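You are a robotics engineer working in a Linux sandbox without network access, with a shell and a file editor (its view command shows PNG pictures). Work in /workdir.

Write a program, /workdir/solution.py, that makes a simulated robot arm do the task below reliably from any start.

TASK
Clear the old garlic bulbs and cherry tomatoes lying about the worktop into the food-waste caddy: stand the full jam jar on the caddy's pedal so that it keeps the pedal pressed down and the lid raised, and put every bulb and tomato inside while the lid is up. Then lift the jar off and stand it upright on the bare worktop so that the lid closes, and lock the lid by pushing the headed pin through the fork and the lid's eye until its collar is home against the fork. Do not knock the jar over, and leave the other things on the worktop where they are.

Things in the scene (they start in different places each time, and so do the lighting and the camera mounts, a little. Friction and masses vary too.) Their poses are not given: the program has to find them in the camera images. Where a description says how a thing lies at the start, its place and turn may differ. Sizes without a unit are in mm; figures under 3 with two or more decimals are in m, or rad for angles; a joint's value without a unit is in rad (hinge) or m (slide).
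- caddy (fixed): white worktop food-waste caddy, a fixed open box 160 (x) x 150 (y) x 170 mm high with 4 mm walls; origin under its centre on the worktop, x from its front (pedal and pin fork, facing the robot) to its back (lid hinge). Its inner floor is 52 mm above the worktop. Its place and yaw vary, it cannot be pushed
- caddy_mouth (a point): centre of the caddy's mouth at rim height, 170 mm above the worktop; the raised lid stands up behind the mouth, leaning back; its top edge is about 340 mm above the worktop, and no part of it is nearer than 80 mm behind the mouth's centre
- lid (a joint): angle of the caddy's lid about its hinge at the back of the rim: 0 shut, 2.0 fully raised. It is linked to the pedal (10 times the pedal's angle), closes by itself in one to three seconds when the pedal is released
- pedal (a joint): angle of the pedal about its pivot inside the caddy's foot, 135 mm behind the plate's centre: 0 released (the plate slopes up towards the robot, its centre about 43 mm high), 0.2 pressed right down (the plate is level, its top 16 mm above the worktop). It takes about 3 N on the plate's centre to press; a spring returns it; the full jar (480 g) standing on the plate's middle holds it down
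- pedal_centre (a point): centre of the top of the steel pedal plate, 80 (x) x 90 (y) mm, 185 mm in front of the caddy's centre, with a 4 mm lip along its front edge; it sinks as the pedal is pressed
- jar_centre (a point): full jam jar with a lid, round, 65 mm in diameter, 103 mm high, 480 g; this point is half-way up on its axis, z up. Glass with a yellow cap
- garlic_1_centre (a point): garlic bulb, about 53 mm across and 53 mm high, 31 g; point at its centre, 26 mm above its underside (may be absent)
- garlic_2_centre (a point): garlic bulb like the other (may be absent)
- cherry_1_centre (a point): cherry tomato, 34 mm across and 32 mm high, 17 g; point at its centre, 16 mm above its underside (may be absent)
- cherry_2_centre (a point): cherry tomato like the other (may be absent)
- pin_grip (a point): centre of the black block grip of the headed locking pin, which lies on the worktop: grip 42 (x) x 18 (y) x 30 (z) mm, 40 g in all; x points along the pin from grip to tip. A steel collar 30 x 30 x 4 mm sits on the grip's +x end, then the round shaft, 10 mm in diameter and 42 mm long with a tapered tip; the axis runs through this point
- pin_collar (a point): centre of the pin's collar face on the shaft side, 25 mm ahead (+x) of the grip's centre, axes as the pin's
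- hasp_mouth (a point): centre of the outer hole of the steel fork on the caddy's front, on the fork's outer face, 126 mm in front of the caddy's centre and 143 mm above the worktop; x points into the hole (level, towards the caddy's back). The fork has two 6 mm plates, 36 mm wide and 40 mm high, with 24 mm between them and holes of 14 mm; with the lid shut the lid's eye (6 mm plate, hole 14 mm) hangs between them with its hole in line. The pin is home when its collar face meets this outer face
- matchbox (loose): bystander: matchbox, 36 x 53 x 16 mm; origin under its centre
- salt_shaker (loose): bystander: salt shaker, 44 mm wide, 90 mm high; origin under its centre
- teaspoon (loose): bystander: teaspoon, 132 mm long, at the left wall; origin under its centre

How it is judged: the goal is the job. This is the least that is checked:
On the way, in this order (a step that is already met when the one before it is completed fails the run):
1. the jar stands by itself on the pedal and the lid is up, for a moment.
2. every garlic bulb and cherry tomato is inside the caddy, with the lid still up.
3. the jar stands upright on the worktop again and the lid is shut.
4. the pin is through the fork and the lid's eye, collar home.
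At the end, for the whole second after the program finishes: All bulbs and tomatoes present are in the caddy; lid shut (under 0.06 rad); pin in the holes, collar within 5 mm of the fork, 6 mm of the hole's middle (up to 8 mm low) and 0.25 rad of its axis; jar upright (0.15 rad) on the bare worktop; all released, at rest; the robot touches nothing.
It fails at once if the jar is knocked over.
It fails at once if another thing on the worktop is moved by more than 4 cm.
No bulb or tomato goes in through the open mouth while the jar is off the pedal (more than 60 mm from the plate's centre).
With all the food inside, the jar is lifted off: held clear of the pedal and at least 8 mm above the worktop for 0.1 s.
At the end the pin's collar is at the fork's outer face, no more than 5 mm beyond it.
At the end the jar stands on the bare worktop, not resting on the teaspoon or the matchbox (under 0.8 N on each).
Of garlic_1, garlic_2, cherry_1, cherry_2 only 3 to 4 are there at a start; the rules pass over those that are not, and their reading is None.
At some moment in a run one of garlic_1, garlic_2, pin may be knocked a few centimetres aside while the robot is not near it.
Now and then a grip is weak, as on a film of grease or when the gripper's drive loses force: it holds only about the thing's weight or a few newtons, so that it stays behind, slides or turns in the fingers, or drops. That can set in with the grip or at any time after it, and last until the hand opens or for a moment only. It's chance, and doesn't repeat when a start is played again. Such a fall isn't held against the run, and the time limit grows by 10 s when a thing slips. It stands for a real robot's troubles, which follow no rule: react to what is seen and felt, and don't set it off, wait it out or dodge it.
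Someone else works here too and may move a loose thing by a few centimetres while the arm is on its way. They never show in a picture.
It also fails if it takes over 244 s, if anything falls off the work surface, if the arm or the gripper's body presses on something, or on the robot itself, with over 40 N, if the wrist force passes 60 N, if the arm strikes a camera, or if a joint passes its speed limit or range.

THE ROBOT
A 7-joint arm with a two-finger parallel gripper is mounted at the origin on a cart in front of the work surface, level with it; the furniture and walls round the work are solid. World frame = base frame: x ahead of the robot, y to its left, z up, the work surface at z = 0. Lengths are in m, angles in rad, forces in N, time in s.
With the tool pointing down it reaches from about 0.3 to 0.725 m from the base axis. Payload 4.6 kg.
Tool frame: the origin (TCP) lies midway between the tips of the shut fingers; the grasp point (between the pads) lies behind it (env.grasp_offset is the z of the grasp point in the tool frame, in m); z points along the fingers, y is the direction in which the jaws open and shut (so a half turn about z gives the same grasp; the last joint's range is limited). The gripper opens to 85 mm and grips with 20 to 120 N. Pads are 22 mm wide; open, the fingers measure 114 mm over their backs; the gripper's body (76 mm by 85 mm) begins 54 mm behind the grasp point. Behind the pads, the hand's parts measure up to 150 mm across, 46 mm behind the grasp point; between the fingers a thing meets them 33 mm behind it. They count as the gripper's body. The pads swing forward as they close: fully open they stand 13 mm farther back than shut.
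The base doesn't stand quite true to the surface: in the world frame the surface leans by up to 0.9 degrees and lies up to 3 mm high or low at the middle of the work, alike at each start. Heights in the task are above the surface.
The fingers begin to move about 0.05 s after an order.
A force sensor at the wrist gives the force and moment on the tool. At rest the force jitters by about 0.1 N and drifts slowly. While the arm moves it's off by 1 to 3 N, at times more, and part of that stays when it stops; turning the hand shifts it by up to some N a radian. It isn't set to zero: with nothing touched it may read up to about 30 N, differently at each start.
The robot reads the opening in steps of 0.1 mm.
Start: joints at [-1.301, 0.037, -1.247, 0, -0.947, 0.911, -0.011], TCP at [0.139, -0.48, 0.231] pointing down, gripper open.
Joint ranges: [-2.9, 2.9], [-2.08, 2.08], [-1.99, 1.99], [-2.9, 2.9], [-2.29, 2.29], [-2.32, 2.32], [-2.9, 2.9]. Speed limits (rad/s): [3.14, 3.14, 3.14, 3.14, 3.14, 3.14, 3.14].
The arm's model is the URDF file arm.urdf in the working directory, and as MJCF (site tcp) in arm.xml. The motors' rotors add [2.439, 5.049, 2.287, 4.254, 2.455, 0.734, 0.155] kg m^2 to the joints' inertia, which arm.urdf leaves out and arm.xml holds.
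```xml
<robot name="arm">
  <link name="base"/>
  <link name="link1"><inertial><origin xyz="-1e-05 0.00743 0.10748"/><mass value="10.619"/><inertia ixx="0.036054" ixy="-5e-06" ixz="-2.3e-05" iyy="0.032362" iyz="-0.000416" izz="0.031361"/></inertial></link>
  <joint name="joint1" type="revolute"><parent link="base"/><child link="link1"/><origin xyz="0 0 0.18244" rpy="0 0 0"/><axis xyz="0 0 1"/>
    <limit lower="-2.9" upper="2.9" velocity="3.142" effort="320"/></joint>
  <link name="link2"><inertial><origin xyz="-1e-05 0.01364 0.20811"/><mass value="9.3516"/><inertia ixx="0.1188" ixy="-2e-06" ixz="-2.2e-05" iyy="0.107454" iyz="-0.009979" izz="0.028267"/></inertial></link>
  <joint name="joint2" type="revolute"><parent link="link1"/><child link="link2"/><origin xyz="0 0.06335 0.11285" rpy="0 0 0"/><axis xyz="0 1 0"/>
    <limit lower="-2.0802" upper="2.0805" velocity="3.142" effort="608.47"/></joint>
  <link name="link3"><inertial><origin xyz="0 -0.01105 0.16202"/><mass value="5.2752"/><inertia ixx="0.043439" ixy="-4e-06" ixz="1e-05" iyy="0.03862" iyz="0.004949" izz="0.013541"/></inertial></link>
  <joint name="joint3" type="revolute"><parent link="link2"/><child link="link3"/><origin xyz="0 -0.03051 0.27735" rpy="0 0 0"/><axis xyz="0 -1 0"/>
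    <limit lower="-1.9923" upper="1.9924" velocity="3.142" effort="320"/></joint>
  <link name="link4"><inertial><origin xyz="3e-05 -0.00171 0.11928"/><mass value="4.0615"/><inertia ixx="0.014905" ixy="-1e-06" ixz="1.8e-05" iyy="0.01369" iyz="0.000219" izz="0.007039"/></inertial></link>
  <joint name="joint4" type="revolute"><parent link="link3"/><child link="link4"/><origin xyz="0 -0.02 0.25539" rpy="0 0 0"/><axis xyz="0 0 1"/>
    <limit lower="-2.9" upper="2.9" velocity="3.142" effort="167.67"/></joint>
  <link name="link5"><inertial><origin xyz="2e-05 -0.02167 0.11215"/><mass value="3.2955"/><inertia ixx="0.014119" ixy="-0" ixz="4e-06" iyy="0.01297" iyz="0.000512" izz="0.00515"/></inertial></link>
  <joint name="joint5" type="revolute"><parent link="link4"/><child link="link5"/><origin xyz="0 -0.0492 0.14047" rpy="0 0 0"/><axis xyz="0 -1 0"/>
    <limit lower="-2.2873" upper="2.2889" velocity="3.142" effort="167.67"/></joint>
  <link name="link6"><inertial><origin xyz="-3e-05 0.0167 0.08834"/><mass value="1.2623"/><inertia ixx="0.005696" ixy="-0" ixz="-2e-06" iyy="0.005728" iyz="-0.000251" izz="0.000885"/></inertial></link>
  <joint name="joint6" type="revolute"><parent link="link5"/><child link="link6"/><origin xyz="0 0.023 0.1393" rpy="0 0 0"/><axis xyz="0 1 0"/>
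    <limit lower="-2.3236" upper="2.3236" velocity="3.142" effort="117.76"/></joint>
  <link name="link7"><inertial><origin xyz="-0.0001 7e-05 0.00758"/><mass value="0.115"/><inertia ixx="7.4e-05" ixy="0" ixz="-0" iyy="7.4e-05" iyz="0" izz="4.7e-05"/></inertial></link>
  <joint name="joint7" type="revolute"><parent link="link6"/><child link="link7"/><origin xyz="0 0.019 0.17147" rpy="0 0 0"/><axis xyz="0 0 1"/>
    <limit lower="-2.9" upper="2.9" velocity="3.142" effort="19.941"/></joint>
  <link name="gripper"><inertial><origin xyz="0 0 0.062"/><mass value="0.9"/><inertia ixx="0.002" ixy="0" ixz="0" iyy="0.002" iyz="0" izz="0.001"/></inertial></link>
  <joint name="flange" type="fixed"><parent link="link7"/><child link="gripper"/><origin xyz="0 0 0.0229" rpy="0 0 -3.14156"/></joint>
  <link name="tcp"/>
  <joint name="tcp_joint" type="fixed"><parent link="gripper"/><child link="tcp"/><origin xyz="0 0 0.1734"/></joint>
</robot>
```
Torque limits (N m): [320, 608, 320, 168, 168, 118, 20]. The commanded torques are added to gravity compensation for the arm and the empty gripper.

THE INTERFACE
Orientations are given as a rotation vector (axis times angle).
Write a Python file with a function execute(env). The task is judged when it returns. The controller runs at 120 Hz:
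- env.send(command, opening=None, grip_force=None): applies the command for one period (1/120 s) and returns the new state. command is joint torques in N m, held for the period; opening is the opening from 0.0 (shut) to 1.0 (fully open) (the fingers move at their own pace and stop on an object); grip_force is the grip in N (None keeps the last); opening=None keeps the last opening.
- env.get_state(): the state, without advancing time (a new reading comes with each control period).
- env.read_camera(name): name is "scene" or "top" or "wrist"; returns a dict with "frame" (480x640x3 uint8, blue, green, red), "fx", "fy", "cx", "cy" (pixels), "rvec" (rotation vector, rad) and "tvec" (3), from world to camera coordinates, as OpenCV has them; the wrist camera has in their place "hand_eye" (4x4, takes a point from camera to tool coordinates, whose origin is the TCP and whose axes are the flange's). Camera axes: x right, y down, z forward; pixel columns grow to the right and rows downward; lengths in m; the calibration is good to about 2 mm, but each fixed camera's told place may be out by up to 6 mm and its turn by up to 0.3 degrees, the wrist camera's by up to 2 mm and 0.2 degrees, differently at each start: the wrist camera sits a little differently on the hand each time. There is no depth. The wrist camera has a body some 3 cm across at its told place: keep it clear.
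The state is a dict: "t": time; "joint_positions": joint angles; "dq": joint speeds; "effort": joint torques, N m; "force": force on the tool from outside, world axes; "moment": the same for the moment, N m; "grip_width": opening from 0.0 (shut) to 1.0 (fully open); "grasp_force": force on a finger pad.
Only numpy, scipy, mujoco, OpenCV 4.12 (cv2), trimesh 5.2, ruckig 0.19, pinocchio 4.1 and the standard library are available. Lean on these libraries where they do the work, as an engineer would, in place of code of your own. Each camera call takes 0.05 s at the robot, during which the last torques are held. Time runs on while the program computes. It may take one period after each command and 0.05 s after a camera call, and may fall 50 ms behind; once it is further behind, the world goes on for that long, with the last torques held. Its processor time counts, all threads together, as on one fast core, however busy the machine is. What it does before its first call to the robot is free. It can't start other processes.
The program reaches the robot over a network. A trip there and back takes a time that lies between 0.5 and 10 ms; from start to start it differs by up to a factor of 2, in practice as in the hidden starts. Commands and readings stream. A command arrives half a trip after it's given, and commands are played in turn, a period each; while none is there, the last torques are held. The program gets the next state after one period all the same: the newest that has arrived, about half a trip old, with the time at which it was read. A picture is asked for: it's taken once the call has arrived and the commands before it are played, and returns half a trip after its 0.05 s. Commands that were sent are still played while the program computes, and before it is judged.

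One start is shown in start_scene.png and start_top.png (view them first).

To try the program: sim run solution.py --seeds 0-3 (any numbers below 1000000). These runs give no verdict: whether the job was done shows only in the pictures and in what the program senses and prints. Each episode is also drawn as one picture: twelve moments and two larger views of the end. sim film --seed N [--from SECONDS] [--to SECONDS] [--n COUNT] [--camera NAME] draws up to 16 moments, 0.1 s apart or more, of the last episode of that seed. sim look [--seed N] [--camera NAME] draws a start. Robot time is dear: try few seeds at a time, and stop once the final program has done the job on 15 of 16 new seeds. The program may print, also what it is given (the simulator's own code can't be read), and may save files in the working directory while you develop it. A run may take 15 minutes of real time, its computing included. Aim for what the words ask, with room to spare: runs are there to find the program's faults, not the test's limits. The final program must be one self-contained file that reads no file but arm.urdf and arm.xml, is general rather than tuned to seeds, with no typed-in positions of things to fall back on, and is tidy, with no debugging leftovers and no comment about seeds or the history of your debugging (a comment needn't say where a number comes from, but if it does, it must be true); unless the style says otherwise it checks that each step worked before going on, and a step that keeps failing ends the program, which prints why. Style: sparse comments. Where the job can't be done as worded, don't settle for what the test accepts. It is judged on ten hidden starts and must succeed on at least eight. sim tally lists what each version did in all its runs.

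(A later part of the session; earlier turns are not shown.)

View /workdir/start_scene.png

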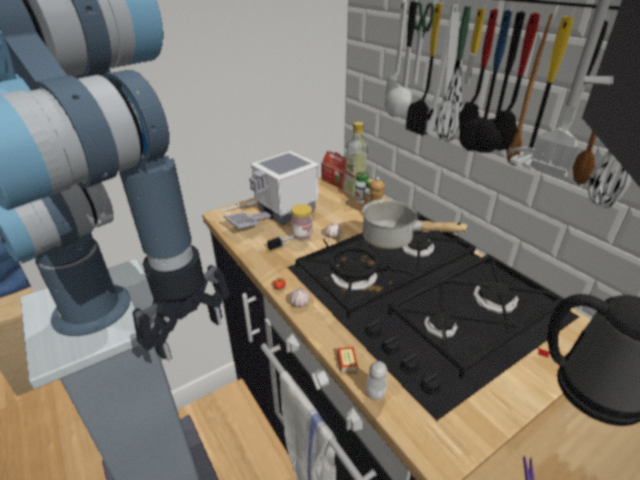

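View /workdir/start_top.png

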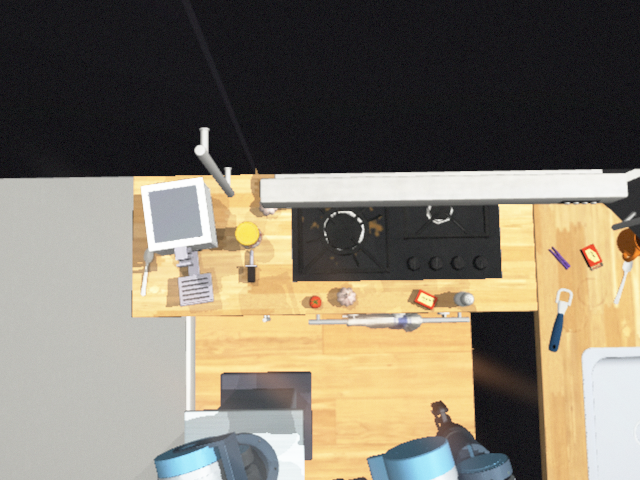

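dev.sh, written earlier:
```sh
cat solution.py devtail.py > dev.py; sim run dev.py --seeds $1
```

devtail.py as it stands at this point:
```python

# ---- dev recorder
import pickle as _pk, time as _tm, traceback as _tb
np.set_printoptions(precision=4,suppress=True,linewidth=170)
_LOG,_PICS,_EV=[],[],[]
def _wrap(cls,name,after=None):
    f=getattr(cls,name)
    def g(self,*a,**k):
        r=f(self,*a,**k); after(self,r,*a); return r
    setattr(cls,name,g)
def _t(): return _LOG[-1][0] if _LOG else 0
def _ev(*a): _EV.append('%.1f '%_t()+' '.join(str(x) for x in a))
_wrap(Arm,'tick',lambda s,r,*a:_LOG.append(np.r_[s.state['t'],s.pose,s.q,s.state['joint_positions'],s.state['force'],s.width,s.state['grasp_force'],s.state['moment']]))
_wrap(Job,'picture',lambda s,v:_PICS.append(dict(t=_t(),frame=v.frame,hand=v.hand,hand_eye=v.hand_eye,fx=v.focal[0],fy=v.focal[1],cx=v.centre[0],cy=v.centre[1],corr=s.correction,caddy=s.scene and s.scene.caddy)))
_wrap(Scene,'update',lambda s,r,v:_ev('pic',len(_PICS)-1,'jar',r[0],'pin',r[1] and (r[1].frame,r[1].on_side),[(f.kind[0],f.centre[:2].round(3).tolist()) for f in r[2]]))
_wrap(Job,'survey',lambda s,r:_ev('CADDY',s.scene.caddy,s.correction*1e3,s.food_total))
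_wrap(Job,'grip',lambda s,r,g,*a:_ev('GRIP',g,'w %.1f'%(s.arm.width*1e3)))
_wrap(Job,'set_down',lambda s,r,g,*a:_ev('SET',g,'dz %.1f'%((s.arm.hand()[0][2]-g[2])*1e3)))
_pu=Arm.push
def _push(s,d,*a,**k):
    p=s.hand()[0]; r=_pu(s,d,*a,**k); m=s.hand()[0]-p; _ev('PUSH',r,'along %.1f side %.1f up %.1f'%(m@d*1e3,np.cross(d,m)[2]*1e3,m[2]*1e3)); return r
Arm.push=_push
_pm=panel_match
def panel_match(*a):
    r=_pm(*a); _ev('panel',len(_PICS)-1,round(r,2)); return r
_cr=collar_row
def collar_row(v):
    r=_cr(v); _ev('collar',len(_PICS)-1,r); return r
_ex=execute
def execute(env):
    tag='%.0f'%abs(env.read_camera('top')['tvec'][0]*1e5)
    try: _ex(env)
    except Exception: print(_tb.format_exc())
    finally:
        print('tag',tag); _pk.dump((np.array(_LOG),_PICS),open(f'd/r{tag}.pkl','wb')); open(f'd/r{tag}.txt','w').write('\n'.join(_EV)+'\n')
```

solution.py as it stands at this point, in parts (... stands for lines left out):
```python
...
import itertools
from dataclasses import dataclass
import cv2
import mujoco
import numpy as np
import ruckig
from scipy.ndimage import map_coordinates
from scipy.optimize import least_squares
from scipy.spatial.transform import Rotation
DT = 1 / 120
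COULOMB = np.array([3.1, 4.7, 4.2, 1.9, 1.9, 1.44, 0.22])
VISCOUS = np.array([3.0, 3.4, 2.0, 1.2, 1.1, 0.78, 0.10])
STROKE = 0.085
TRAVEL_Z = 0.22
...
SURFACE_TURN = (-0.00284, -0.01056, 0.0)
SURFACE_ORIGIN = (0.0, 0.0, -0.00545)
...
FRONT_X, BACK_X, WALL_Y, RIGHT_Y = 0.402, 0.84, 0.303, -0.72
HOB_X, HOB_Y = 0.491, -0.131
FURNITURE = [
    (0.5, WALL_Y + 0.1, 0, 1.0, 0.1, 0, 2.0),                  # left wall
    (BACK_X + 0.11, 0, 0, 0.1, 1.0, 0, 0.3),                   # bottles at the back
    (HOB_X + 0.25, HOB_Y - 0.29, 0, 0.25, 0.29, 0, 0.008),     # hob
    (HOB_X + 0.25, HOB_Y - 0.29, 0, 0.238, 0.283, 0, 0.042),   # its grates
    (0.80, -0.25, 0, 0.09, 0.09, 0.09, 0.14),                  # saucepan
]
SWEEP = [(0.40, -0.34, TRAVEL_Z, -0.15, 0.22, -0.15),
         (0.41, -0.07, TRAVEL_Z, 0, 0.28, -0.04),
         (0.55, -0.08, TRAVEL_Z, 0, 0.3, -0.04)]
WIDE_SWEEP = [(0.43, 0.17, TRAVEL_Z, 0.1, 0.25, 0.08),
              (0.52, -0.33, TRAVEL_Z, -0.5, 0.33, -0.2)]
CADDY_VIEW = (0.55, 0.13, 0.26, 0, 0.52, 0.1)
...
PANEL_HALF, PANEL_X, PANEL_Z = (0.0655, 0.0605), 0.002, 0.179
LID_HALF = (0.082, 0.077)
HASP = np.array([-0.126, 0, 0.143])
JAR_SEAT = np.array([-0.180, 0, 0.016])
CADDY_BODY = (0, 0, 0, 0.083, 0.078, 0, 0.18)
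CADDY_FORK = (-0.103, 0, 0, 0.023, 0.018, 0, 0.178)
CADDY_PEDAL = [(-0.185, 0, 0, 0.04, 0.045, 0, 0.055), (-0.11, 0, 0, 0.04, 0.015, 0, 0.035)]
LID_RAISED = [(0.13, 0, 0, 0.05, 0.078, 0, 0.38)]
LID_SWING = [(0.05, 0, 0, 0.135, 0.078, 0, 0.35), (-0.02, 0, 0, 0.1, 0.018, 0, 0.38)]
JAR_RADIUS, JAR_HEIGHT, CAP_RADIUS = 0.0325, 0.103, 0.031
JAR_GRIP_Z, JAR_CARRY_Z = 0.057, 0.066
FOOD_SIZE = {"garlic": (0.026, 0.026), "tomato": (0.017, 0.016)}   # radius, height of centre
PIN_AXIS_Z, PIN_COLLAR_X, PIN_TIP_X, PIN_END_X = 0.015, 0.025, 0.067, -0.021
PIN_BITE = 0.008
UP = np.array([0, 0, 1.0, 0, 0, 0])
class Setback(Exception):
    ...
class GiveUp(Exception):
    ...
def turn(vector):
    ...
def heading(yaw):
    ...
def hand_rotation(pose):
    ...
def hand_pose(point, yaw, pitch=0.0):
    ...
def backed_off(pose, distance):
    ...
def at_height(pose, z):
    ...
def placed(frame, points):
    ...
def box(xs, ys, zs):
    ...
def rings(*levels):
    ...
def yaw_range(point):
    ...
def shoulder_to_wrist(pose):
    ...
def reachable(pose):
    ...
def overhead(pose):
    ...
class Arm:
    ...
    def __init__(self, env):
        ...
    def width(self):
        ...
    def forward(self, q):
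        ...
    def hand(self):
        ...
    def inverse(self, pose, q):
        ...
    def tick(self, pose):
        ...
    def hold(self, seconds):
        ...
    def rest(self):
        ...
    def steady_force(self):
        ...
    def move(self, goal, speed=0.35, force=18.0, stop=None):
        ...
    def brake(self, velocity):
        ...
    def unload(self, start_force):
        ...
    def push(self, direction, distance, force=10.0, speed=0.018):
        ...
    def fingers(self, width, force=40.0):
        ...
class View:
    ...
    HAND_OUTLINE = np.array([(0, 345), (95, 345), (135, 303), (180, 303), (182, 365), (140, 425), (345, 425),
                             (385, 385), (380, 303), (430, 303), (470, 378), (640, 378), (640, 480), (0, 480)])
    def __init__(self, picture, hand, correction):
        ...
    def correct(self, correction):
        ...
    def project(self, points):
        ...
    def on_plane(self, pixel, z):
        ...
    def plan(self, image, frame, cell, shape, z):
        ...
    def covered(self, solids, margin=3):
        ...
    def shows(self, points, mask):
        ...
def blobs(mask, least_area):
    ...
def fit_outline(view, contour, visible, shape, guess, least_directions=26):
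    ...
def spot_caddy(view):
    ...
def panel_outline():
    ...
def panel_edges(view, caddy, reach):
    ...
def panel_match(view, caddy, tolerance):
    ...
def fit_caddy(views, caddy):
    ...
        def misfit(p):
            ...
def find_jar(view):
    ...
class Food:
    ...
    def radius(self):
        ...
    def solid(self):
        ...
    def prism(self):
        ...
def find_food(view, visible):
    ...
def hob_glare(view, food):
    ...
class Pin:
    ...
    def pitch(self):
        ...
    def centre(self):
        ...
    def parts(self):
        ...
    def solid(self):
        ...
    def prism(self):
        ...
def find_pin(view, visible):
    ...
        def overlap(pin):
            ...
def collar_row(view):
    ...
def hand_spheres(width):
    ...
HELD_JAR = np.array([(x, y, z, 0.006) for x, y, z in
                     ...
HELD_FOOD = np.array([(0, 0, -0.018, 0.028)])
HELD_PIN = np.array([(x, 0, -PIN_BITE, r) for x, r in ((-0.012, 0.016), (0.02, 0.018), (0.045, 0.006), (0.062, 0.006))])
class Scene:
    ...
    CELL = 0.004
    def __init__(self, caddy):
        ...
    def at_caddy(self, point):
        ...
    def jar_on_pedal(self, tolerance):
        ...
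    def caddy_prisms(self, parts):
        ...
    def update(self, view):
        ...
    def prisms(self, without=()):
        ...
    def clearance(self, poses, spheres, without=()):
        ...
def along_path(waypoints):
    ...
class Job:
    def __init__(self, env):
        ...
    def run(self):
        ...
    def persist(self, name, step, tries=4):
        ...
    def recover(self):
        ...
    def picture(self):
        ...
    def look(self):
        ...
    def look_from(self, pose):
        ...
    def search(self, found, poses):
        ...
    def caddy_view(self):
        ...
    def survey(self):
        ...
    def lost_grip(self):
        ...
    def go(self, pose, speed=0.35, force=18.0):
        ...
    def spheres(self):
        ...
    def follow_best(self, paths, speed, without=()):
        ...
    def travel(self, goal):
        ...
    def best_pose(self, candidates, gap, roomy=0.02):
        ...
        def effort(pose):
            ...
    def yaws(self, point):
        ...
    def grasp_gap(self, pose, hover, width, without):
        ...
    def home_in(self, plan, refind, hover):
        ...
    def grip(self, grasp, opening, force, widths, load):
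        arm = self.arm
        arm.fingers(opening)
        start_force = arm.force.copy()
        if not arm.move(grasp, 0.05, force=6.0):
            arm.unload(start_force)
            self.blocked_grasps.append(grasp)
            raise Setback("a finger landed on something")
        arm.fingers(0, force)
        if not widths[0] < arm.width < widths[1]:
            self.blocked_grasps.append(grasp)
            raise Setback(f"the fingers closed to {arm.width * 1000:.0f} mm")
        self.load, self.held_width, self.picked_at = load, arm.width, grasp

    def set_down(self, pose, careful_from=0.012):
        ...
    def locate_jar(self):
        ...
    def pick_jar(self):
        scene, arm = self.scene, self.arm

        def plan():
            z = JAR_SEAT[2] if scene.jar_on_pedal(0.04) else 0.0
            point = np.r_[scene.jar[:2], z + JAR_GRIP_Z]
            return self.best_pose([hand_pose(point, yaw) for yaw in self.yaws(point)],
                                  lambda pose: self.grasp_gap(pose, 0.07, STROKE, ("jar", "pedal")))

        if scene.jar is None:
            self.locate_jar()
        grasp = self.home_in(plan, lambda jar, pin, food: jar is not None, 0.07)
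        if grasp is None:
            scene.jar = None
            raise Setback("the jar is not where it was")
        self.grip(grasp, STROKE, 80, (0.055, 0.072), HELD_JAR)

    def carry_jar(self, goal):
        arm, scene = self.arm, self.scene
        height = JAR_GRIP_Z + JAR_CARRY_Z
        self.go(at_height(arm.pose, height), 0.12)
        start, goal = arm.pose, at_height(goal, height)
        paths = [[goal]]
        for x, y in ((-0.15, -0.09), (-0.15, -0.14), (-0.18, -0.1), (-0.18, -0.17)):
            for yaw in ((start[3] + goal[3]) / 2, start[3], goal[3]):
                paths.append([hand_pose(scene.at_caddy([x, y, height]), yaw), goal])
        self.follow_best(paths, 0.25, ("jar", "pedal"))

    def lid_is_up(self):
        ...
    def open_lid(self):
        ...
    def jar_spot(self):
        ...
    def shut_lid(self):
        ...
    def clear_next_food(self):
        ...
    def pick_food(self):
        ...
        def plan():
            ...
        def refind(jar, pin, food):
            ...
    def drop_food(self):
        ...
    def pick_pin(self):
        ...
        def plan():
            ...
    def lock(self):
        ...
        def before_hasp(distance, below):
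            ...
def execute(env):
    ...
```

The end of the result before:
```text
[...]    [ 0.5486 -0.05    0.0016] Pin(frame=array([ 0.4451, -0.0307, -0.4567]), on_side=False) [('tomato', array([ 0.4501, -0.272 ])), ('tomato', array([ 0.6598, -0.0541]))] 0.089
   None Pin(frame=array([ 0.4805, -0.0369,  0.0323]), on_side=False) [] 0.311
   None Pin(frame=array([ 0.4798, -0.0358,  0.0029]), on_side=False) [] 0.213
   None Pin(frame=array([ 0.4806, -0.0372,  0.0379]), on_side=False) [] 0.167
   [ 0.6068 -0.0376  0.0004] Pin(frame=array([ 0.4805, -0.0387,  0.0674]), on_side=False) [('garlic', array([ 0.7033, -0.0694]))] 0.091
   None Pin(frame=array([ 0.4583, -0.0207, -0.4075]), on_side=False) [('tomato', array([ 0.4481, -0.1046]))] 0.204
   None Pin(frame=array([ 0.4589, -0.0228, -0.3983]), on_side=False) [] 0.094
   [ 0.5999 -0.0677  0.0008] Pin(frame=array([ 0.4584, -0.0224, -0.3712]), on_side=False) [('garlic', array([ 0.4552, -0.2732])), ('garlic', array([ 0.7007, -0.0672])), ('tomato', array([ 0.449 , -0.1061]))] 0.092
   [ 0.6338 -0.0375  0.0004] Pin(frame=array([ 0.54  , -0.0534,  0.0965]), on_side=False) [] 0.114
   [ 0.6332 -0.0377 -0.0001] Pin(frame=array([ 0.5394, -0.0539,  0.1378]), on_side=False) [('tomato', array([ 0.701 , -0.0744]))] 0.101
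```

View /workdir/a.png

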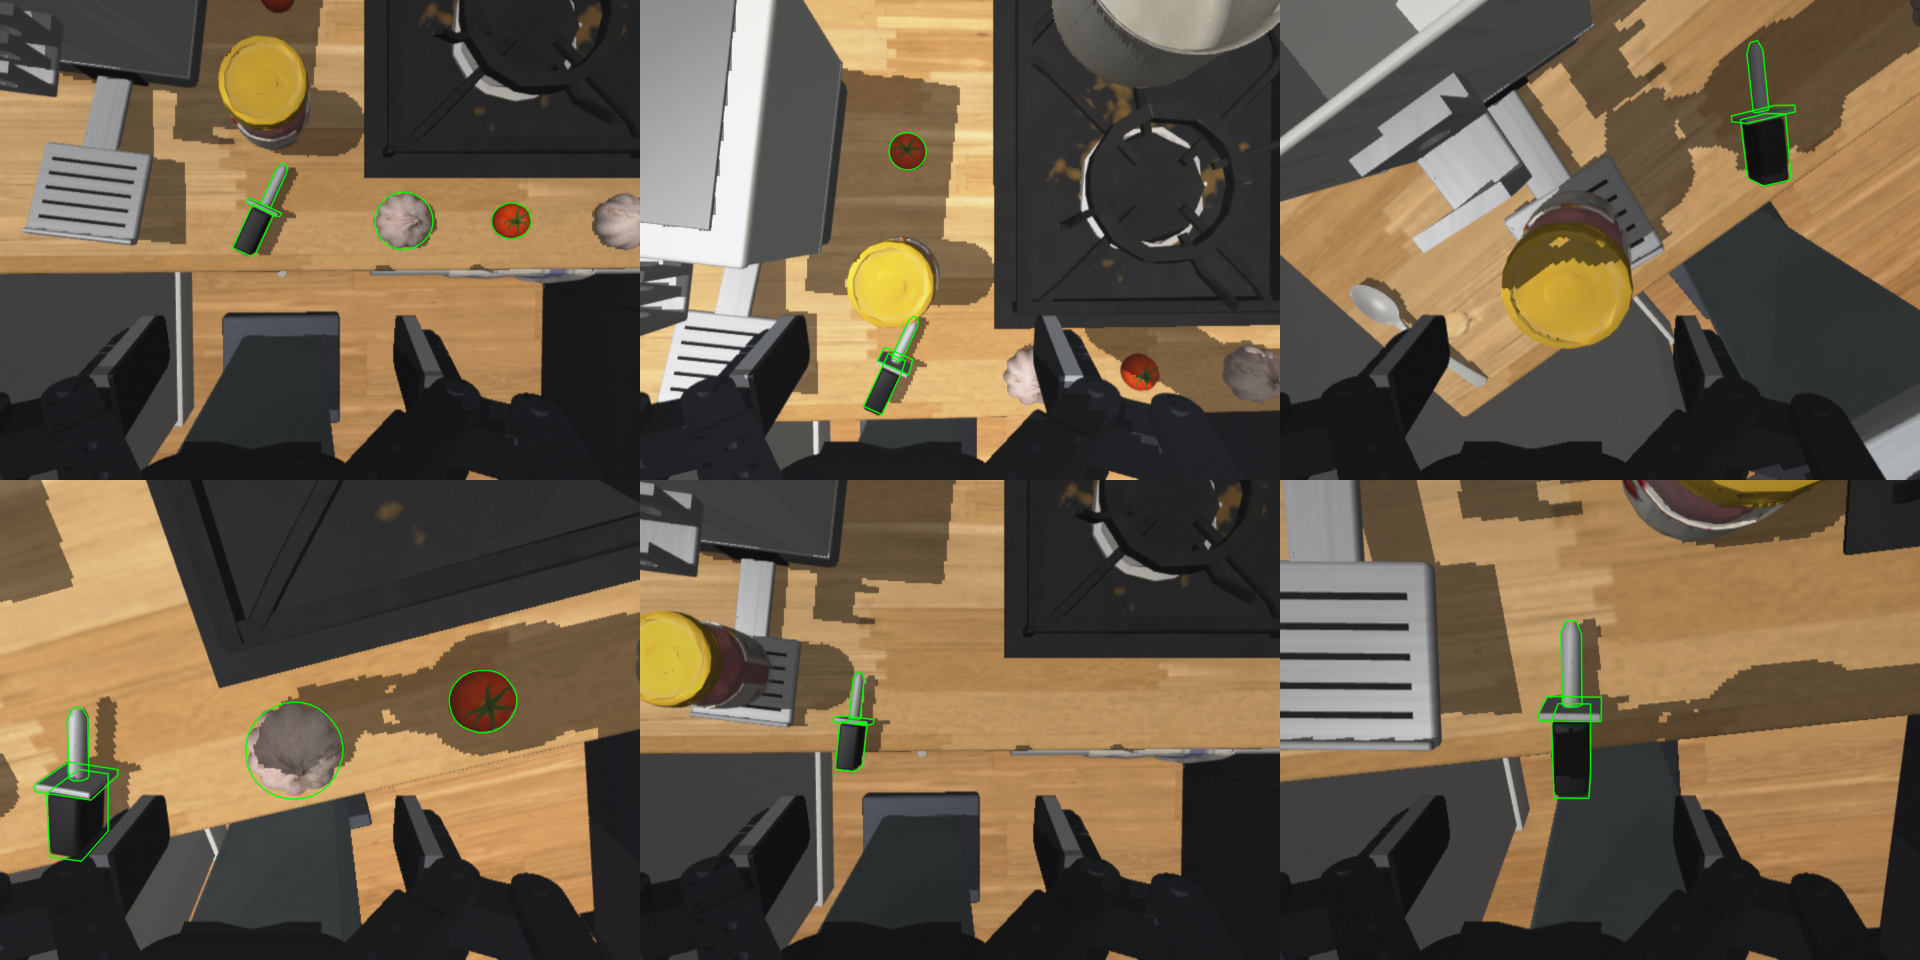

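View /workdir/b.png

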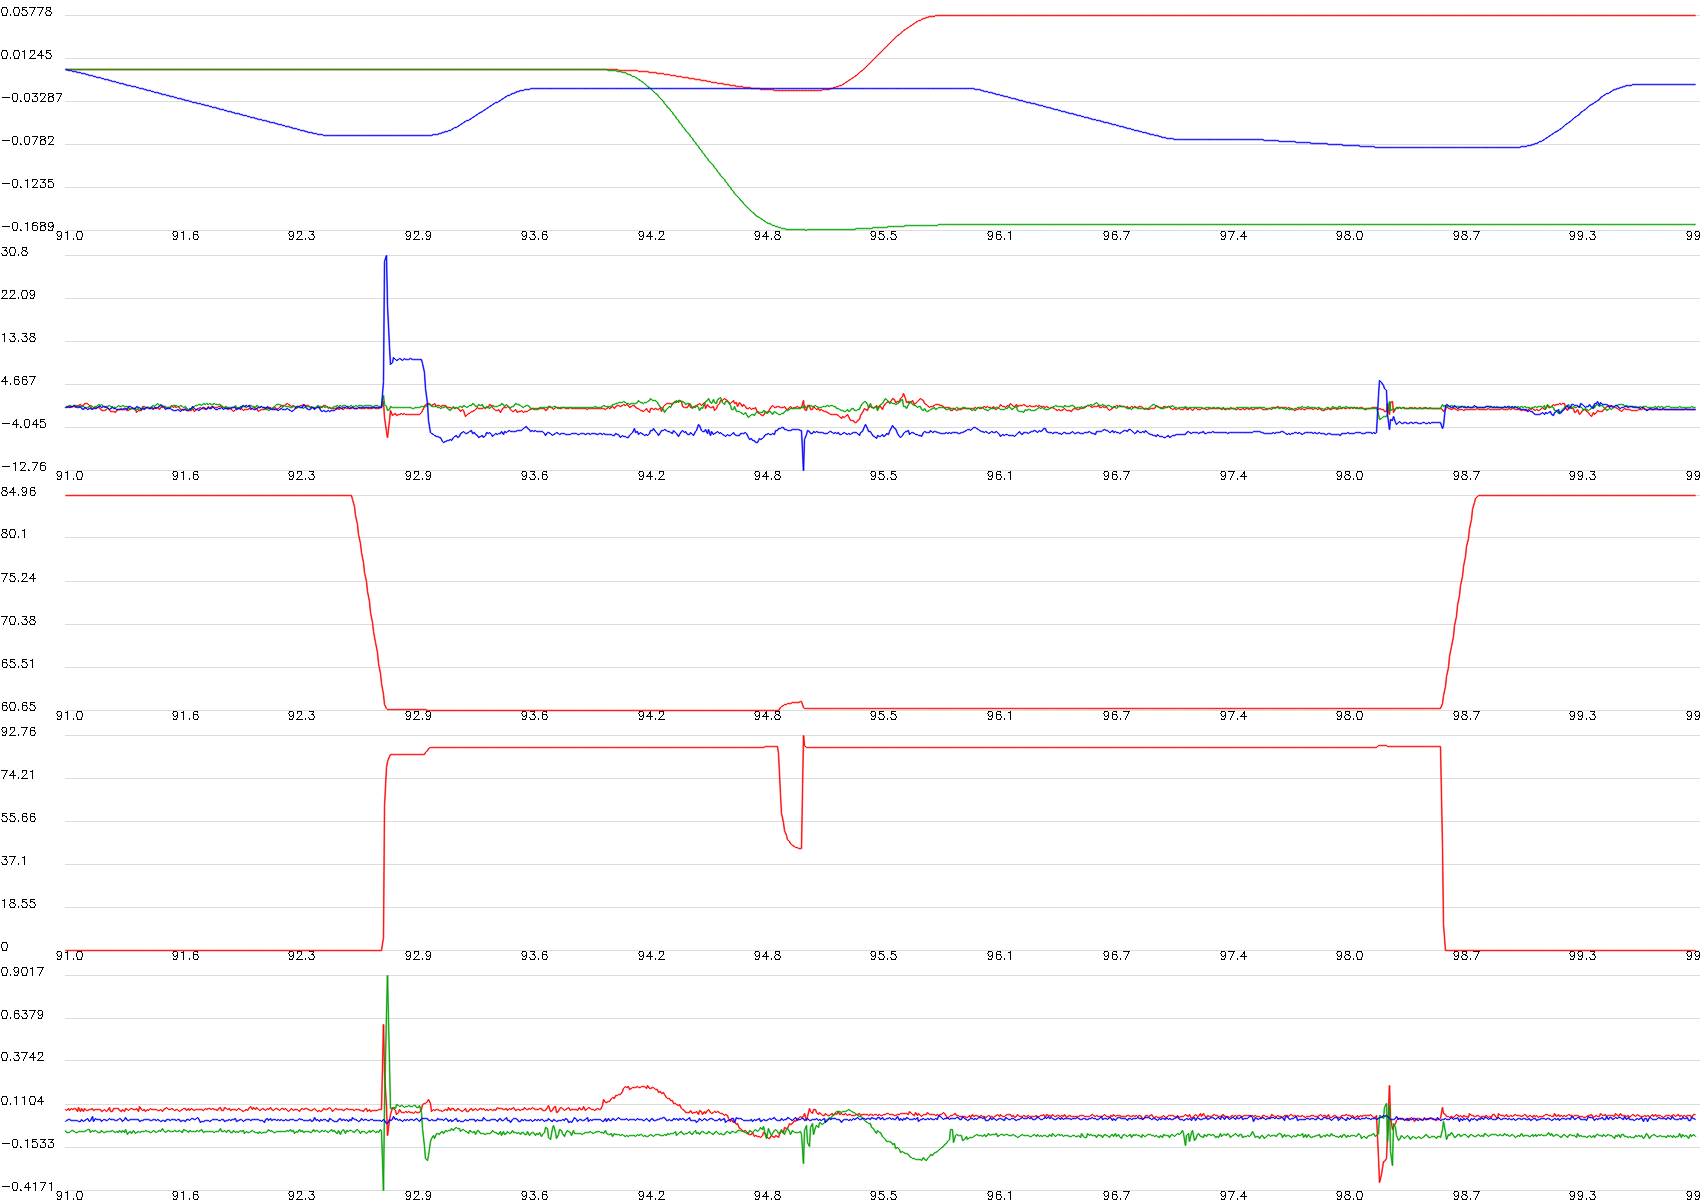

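```bash
cd /workdir; python - <<'E'
s=open('solution.py').read()
def R(a,b):
    global s
    assert s.count(a)==1,(a,s.count(a)); s=s.replace(a,b)
R("""        arm.fingers(0, force)
""","""        arm.fingers(0, 25)
        arm.fingers(0, force)
""")
R("""        self.go(at_height(arm.pose, height), 0.12)
""","""        self.go(at_height(arm.pose, height), 0.12)
        self.picture()
""")
R("""(0.055, 0.072), HELD_JAR)
""","""(0.055, 0.072), HELD_JAR)
        self.picture()
""")
open('solution.py','w').write(s)
s=open('devtail.py').read()
s=s.replace("_ex=execute","""_J=[]
_wrap(Job,'__init__',lambda s,r,*a:_J.append(s))
_W=dict(f=0,on=None,lo=0,t0=0)
def _g(s,r,*a): _W.update(f=s.arm.state['grasp_force'],t0=_t())
_wrap(Job,'grip',_g)
def _mon(s,r,*a):
    j=_J[0] if _J else None
    f=s.state['grasp_force']; weak=j is not None and j.load is not None and f<.8*_W['f']
    if weak and _W['on'] is None: _W.update(on=_t(),lo=f,z=s.pose[:3].copy())
    if weak: _W['lo']=min(_W['lo'],f)
    if not weak and _W['on'] is not None:
        m='WEAK from %.2f (%.2f after grip) for %.2f s, w %.0f, force %.0f -> %.0f at %s'%(_W['on'],_W['on']-_W['t0'],_t()-_W['on'],j.held_width*1e3,_W['f'],_W['lo'],_W['z']); _ev(m); print(m); _W['on']=None
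_wrap(Arm,'tick',_mon)
_ex=execute""")
open('devtail.py','w').write(s)
E
sh dev.sh 1-4; grep -hE "GRIP|SET|PUSH|collar|CADDY" $(ls -t d/r*.txt | head -4)
```

```text
seed 1: ran (142.82 s, 1.87 s of it while the program computed)
  peaks (forces smoothed over 0.04 s; joint_speed as a share of its limit): {'wrist_N': 16.18, 'joint_speed': 0.6}; upsets: ['garlic_2 knocked at 42.2 s']
  printed:
    47.9 s, clearing the food: it slipped out of the fingers
    WEAK from 47.80 (0.24 after grip) for 0.14 s, w 49, force 2 -> 0 at [ 0.4512 -0.1646  0.0191]
    85.0 s, clearing the food: the garlic is not where it was
    95.9 s, clearing the food: the garlic is not where it was
    106.9 s, clearing the food: the garlic is not where it was
    117.9 s, clearing the food: the garlic is not where it was
    128.8 s, clearing the food: the garlic is not where it was
    139.8 s, clearing the food: the garlic is not where it was
    Stopped at clearing the food: the garlic is not where it was (6 tries)
    tag 17234
seed 2: ran (166.84 s, 1.6 s of it while the program computed)
  peaks (forces smoothed over 0.04 s; joint_speed as a share of its limit): {'wrist_N': 19.05, 'joint_speed': 0.63}; upsets: ['jam_jar was moved 19 mm at 13.2 s', 'pin knocked at 57.8 s']
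  printed:
    51.1 s, clearing the food: the hand bumped into something
    WEAK from 63.13 (0.09 after grip) for 0.01 s, w 50, force 38 -> 15 at [ 0.4516 -0.1672  0.0086]
    63.4 s, clearing the food: the hand bumped into something
    101.2 s, clearing the food: the hand bumped into something
    113.4 s, clearing the food: the hand bumped into something
    125.6 s, clearing the food: the hand bumped into something
    137.8 s, clearing the food: the hand bumped into something
    could not put it back: the hand bumped into something
    145.8 s, clearing the food: the hand bumped into something
    158.1 s, clearing the food: the hand bumped into something
    Stopped at clearing the food: the hand bumped into something (6 tries)
    tag 16068
seed 3: ran (116.85 s, 1.28 s of it while the program computed)
  peaks (forces smoothed over 0.04 s; joint_speed as a share of its limit): {'wrist_N': 16.81, 'joint_speed': 0.61}; upsets: ['jam_jar was moved 25 mm at 2.5 s', 'pin knocked at 29.9 s']
  printed:
    13.8 s, standing the jar on the pedal: the jar is not where it was
    Done: the food is in the caddy and the lid is locked.
    tag 17348
seed 4: ran (208.37 s, 2.27 s of it while the program computed)
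  peaks (forces smoothed over 0.04 s; joint_speed as a share of its limit): {'wrist_N': 21.86, 'joint_speed': 0.61}
  printed:
    WEAK from 47.58 (0.12 after grip) for 0.05 s, w 33, force 1 -> 0 at [ 0.436  -0.1841  0.0056]
    WEAK from 47.69 (0.24 after grip) for 0.06 s, w 33, force 1 -> 0 at [ 0.436  -0.1841  0.0151]
    47.9 s, clearing the food: it slipped out of the fingers
    WEAK from 47.77 (0.32 after grip) for 0.09 s, w 33, force 1 -> 0 at [ 0.436  -0.1841  0.0252]
    55.4 s, clearing the food: the hand bumped into something
    95.4 s, clearing the food: the hand bumped into something
    could not put it back: the hand bumped into something
    103.2 s, clearing the food: the hand bumped into something
    could not put it back: the hand bumped into something
    110.8 s, clearing the food: the hand bumped into something
    could not put it back: the hand bumped into something
    118.6 s, clearing the food: the hand bumped into something
    could not put it back: the hand bumped into something
    126.4 s, clearing the food: it slipped out of the fingers
    WEAK from 126.28 (0.24 after grip) for 0.13 s, w 51, force 2 -> 0 at [ 0.4564 -0.3729  0.0191]
    153.9 s, taking the jar off the pedal: the hand bumped into something
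    169.0 s, taking the jar off the pedal: the hand bumped into something
    184.1 s, taking the jar off the pedal: the hand bumped into something
    199.2 s, taking the jar off the pedal: the hand bumped into something
    Stopped at taking the jar off the pedal: the hand bumped into something (4 tries)
    tag 16919
seed 1 drawn, picture: /workdir/pics/film_11_1.png
seed 2 drawn, picture: /workdir/pics/film_11_2.png
seed 3 drawn, picture: /workdir/pics/film_11_3.png
seed 4 drawn, picture: /workdir/pics/film_11_4.png
4 run
10.8 CADDY [ 0.6752  0.1184 -0.1227] [ 0.457   0.1521 -0.4154 -4.7819 -0.4877  0.2538] 4
16.6 GRIP [ 0.6206 -0.037   0.057   0.6316  0.      0.    ] w 61.0
23.6 SET [ 0.4965  0.1404  0.073  -0.8122  0.     -0.    ] dz 0.8
34.4 GRIP [ 0.7002 -0.0743  0.008  -1.1934  0.     -0.    ] w 49.2
47.5 GRIP [ 0.436  -0.1841  0.004  -0.8941  0.     -0.    ] w 32.8
54.9 GRIP [ 0.4353 -0.1832  0.004  -0.8941  0.     -0.    ] w 30.3
60.6 SET [ 0.4353 -0.1832  0.004  -0.8941  0.     -0.    ] dz 0.5
67.5 GRIP [ 0.4348 -0.1831  0.004  -0.8941  0.     -0.    ] w 30.3
80.4 GRIP [ 0.4574 -0.2864  0.004   0.3305  0.      0.    ] w 30.1
95.0 GRIP [ 0.4555 -0.3713  0.008   0.2063  0.      0.    ] w 49.4
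102.8 GRIP [ 0.4557 -0.3717  0.008   0.2063  0.      0.    ] w 49.4
110.5 GRIP [ 0.4558 -0.3719  0.008   0.2063  0.      0.    ] w 49.4
118.2 GRIP [ 0.4561 -0.3726  0.008   0.2063  0.      0.    ] w 49.4
126.0 GRIP [ 0.4564 -0.3729  0.008   0.2063  0.      0.    ] w 50.6
133.2 GRIP [ 0.4555 -0.3745  0.008   0.2063  0.      0.    ] w 49.2
153.1 GRIP [ 0.4961  0.1409  0.073  -0.81    0.     -0.    ] w 61.0
160.0 SET [ 0.4961  0.1409  0.073  -0.81    0.     -0.    ] dz 0.8
168.3 GRIP [ 0.496   0.1411  0.073  -0.8112  0.     -0.    ] w 61.0
175.1 SET [ 0.496   0.1411  0.073  -0.8112  0.     -0.    ] dz 0.9
183.4 GRIP [ 0.4957  0.1411  0.073  -0.8107  0.     -0.    ] w 61.0
190.2 SET [ 0.4957  0.1411  0.073  -0.8107  0.     -0.    ] dz 0.8
198.5 GRIP [ 0.4954  0.1412  0.073  -0.8104  0.     -0.    ] w 61.0
205.3 SET [ 0.4954  0.1412  0.073  -0.8104  0.     -0.    ] dz 0.9
10.7 CADDY [ 0.6567  0.0806 -0.1217] [ 2.2759  0.0739  1.0871 -5.2118 -2.6265 -1.6031] 4
20.7 GRIP [ 0.5652 -0.0598  0.057  -1.1905  0.     -0.    ] w 60.8
27.7 SET [ 0.478   0.1024  0.073  -0.6789  0.     -0.    ] dz -2.9
38.0 GRIP [ 0.6592 -0.0524  0.0062 -1.1689 -0.0782  0.1841] w 29.4
50.8 GRIP [ 0.4531 -0.1688  0.008  -0.2559  0.     -0.    ] w 50.6
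56.5 SET [ 0.4531 -0.1688  0.008  -0.2559  0.     -0.    ] dz -0.4
63.0 GRIP [ 0.4516 -0.1672  0.008  -0.2559  0.     -0.    ] w 50.3
68.6 SET [ 0.4516 -0.1672  0.008  -0.2559  0.     -0.    ] dz 0.9
75.4 GRIP [ 0.4469 -0.1671  0.008  -0.2559  0.     -0.    ] w 49.1
87.6 GRIP [ 0.4509 -0.2731  0.004  -0.2559  0.     -0.    ] w 30.5
100.8 GRIP [ 0.4514 -0.3809  0.008  -0.2559  0.     -0.    ] w 49.7
106.4 SET [ 0.4514 -0.3809  0.008  -0.2559  0.     -0.    ] dz 0.7
113.0 GRIP [ 0.4514 -0.3818  0.008  -0.2559  0.     -0.    ] w 49.7
118.6 SET [ 0.4514 -0.3818  0.008  -0.2559  0.     -0.    ] dz 0.7
125.2 GRIP [ 0.4506 -0.3825  0.008  -0.2559  0.     -0.    ] w 49.7
130.8 SET [ 0.4506 -0.3825  0.008  -0.2559  0.     -0.    ] dz 0.7
137.4 GRIP [ 0.4503 -0.3832  0.008  -0.2559  0.     -0.    ] w 49.7
145.5 GRIP [ 0.4456 -0.382   0.008  -0.2559  0.     -0.    ] w 49.8
151.1 SET [ 0.4456 -0.382   0.008  -0.2559  0.     -0.    ] dz 0.7
157.7 GRIP [ 0.446  -0.383   0.008  -0.2559  0.     -0.    ] w 49.8
163.3 SET [ 0.446  -0.383   0.008  -0.2559  0.     -0.    ] dz 0.7
10.8 CADDY [0.6563 0.1785 0.1371] [ 1.0297  1.017   1.3533 -2.031   1.424  -0.6682] 3
16.5 GRIP [ 0.6072 -0.0364  0.057   1.5     0.      0.    ] w 60.9
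23.8 SET [ 0.478   0.1539  0.073   2.586  -0.      0.    ] dz 0.8
34.2 GRIP [ 0.7064 -0.0677  0.008   0.5969  0.      0.    ] w 49.6
47.6 GRIP [ 0.4512 -0.1646  0.008   0.3415  0.      0.    ] w 49.3
54.9 GRIP [ 0.4517 -0.1652  0.008   0.3415  0.      0.    ] w 48.8
69.3 GRIP [ 0.4356 -0.336   0.004   0.827   0.      0.    ] w 30.2
10.8 CADDY [0.633  0.1423 0.0246] [ 0.2334  0.2839  1.8778 -3.1193 -1.0873  1.1307] 3
22.0 GRIP [ 0.5527 -0.0195  0.057   0.6564  0.      0.    ] w 60.7
29.2 SET [ 0.453   0.1379  0.073  -0.5945  0.     -0.    ] dz 0.9
39.6 GRIP [ 0.7058 -0.0706  0.008   0.79    0.      0.    ] w 48.9
52.9 GRIP [ 0.4506 -0.2157  0.004   0.2464  0.      0.    ] w 31.0
66.3 GRIP [ 0.4396 -0.3837  0.004   0.2464  0.      0.    ] w 31.2
85.6 GRIP [ 0.4526  0.1383  0.073  -0.5926  0.     -0.    ] w 60.8
92.5 SET [ 0.552  -0.031   0.057  -0.5926  0.     -0.    ] dz 0.9
102.7 GRIP [0.4221 0.0397 0.007  0.3927 0.     0.    ] w 16.4
102.9 collar 32 295
105.9 collar 33 295
109.8 PUSH True along 50.4 side -0.7 up -0.4
113.7 PUSH True along 12.8 side -0.3 up 2.0
```

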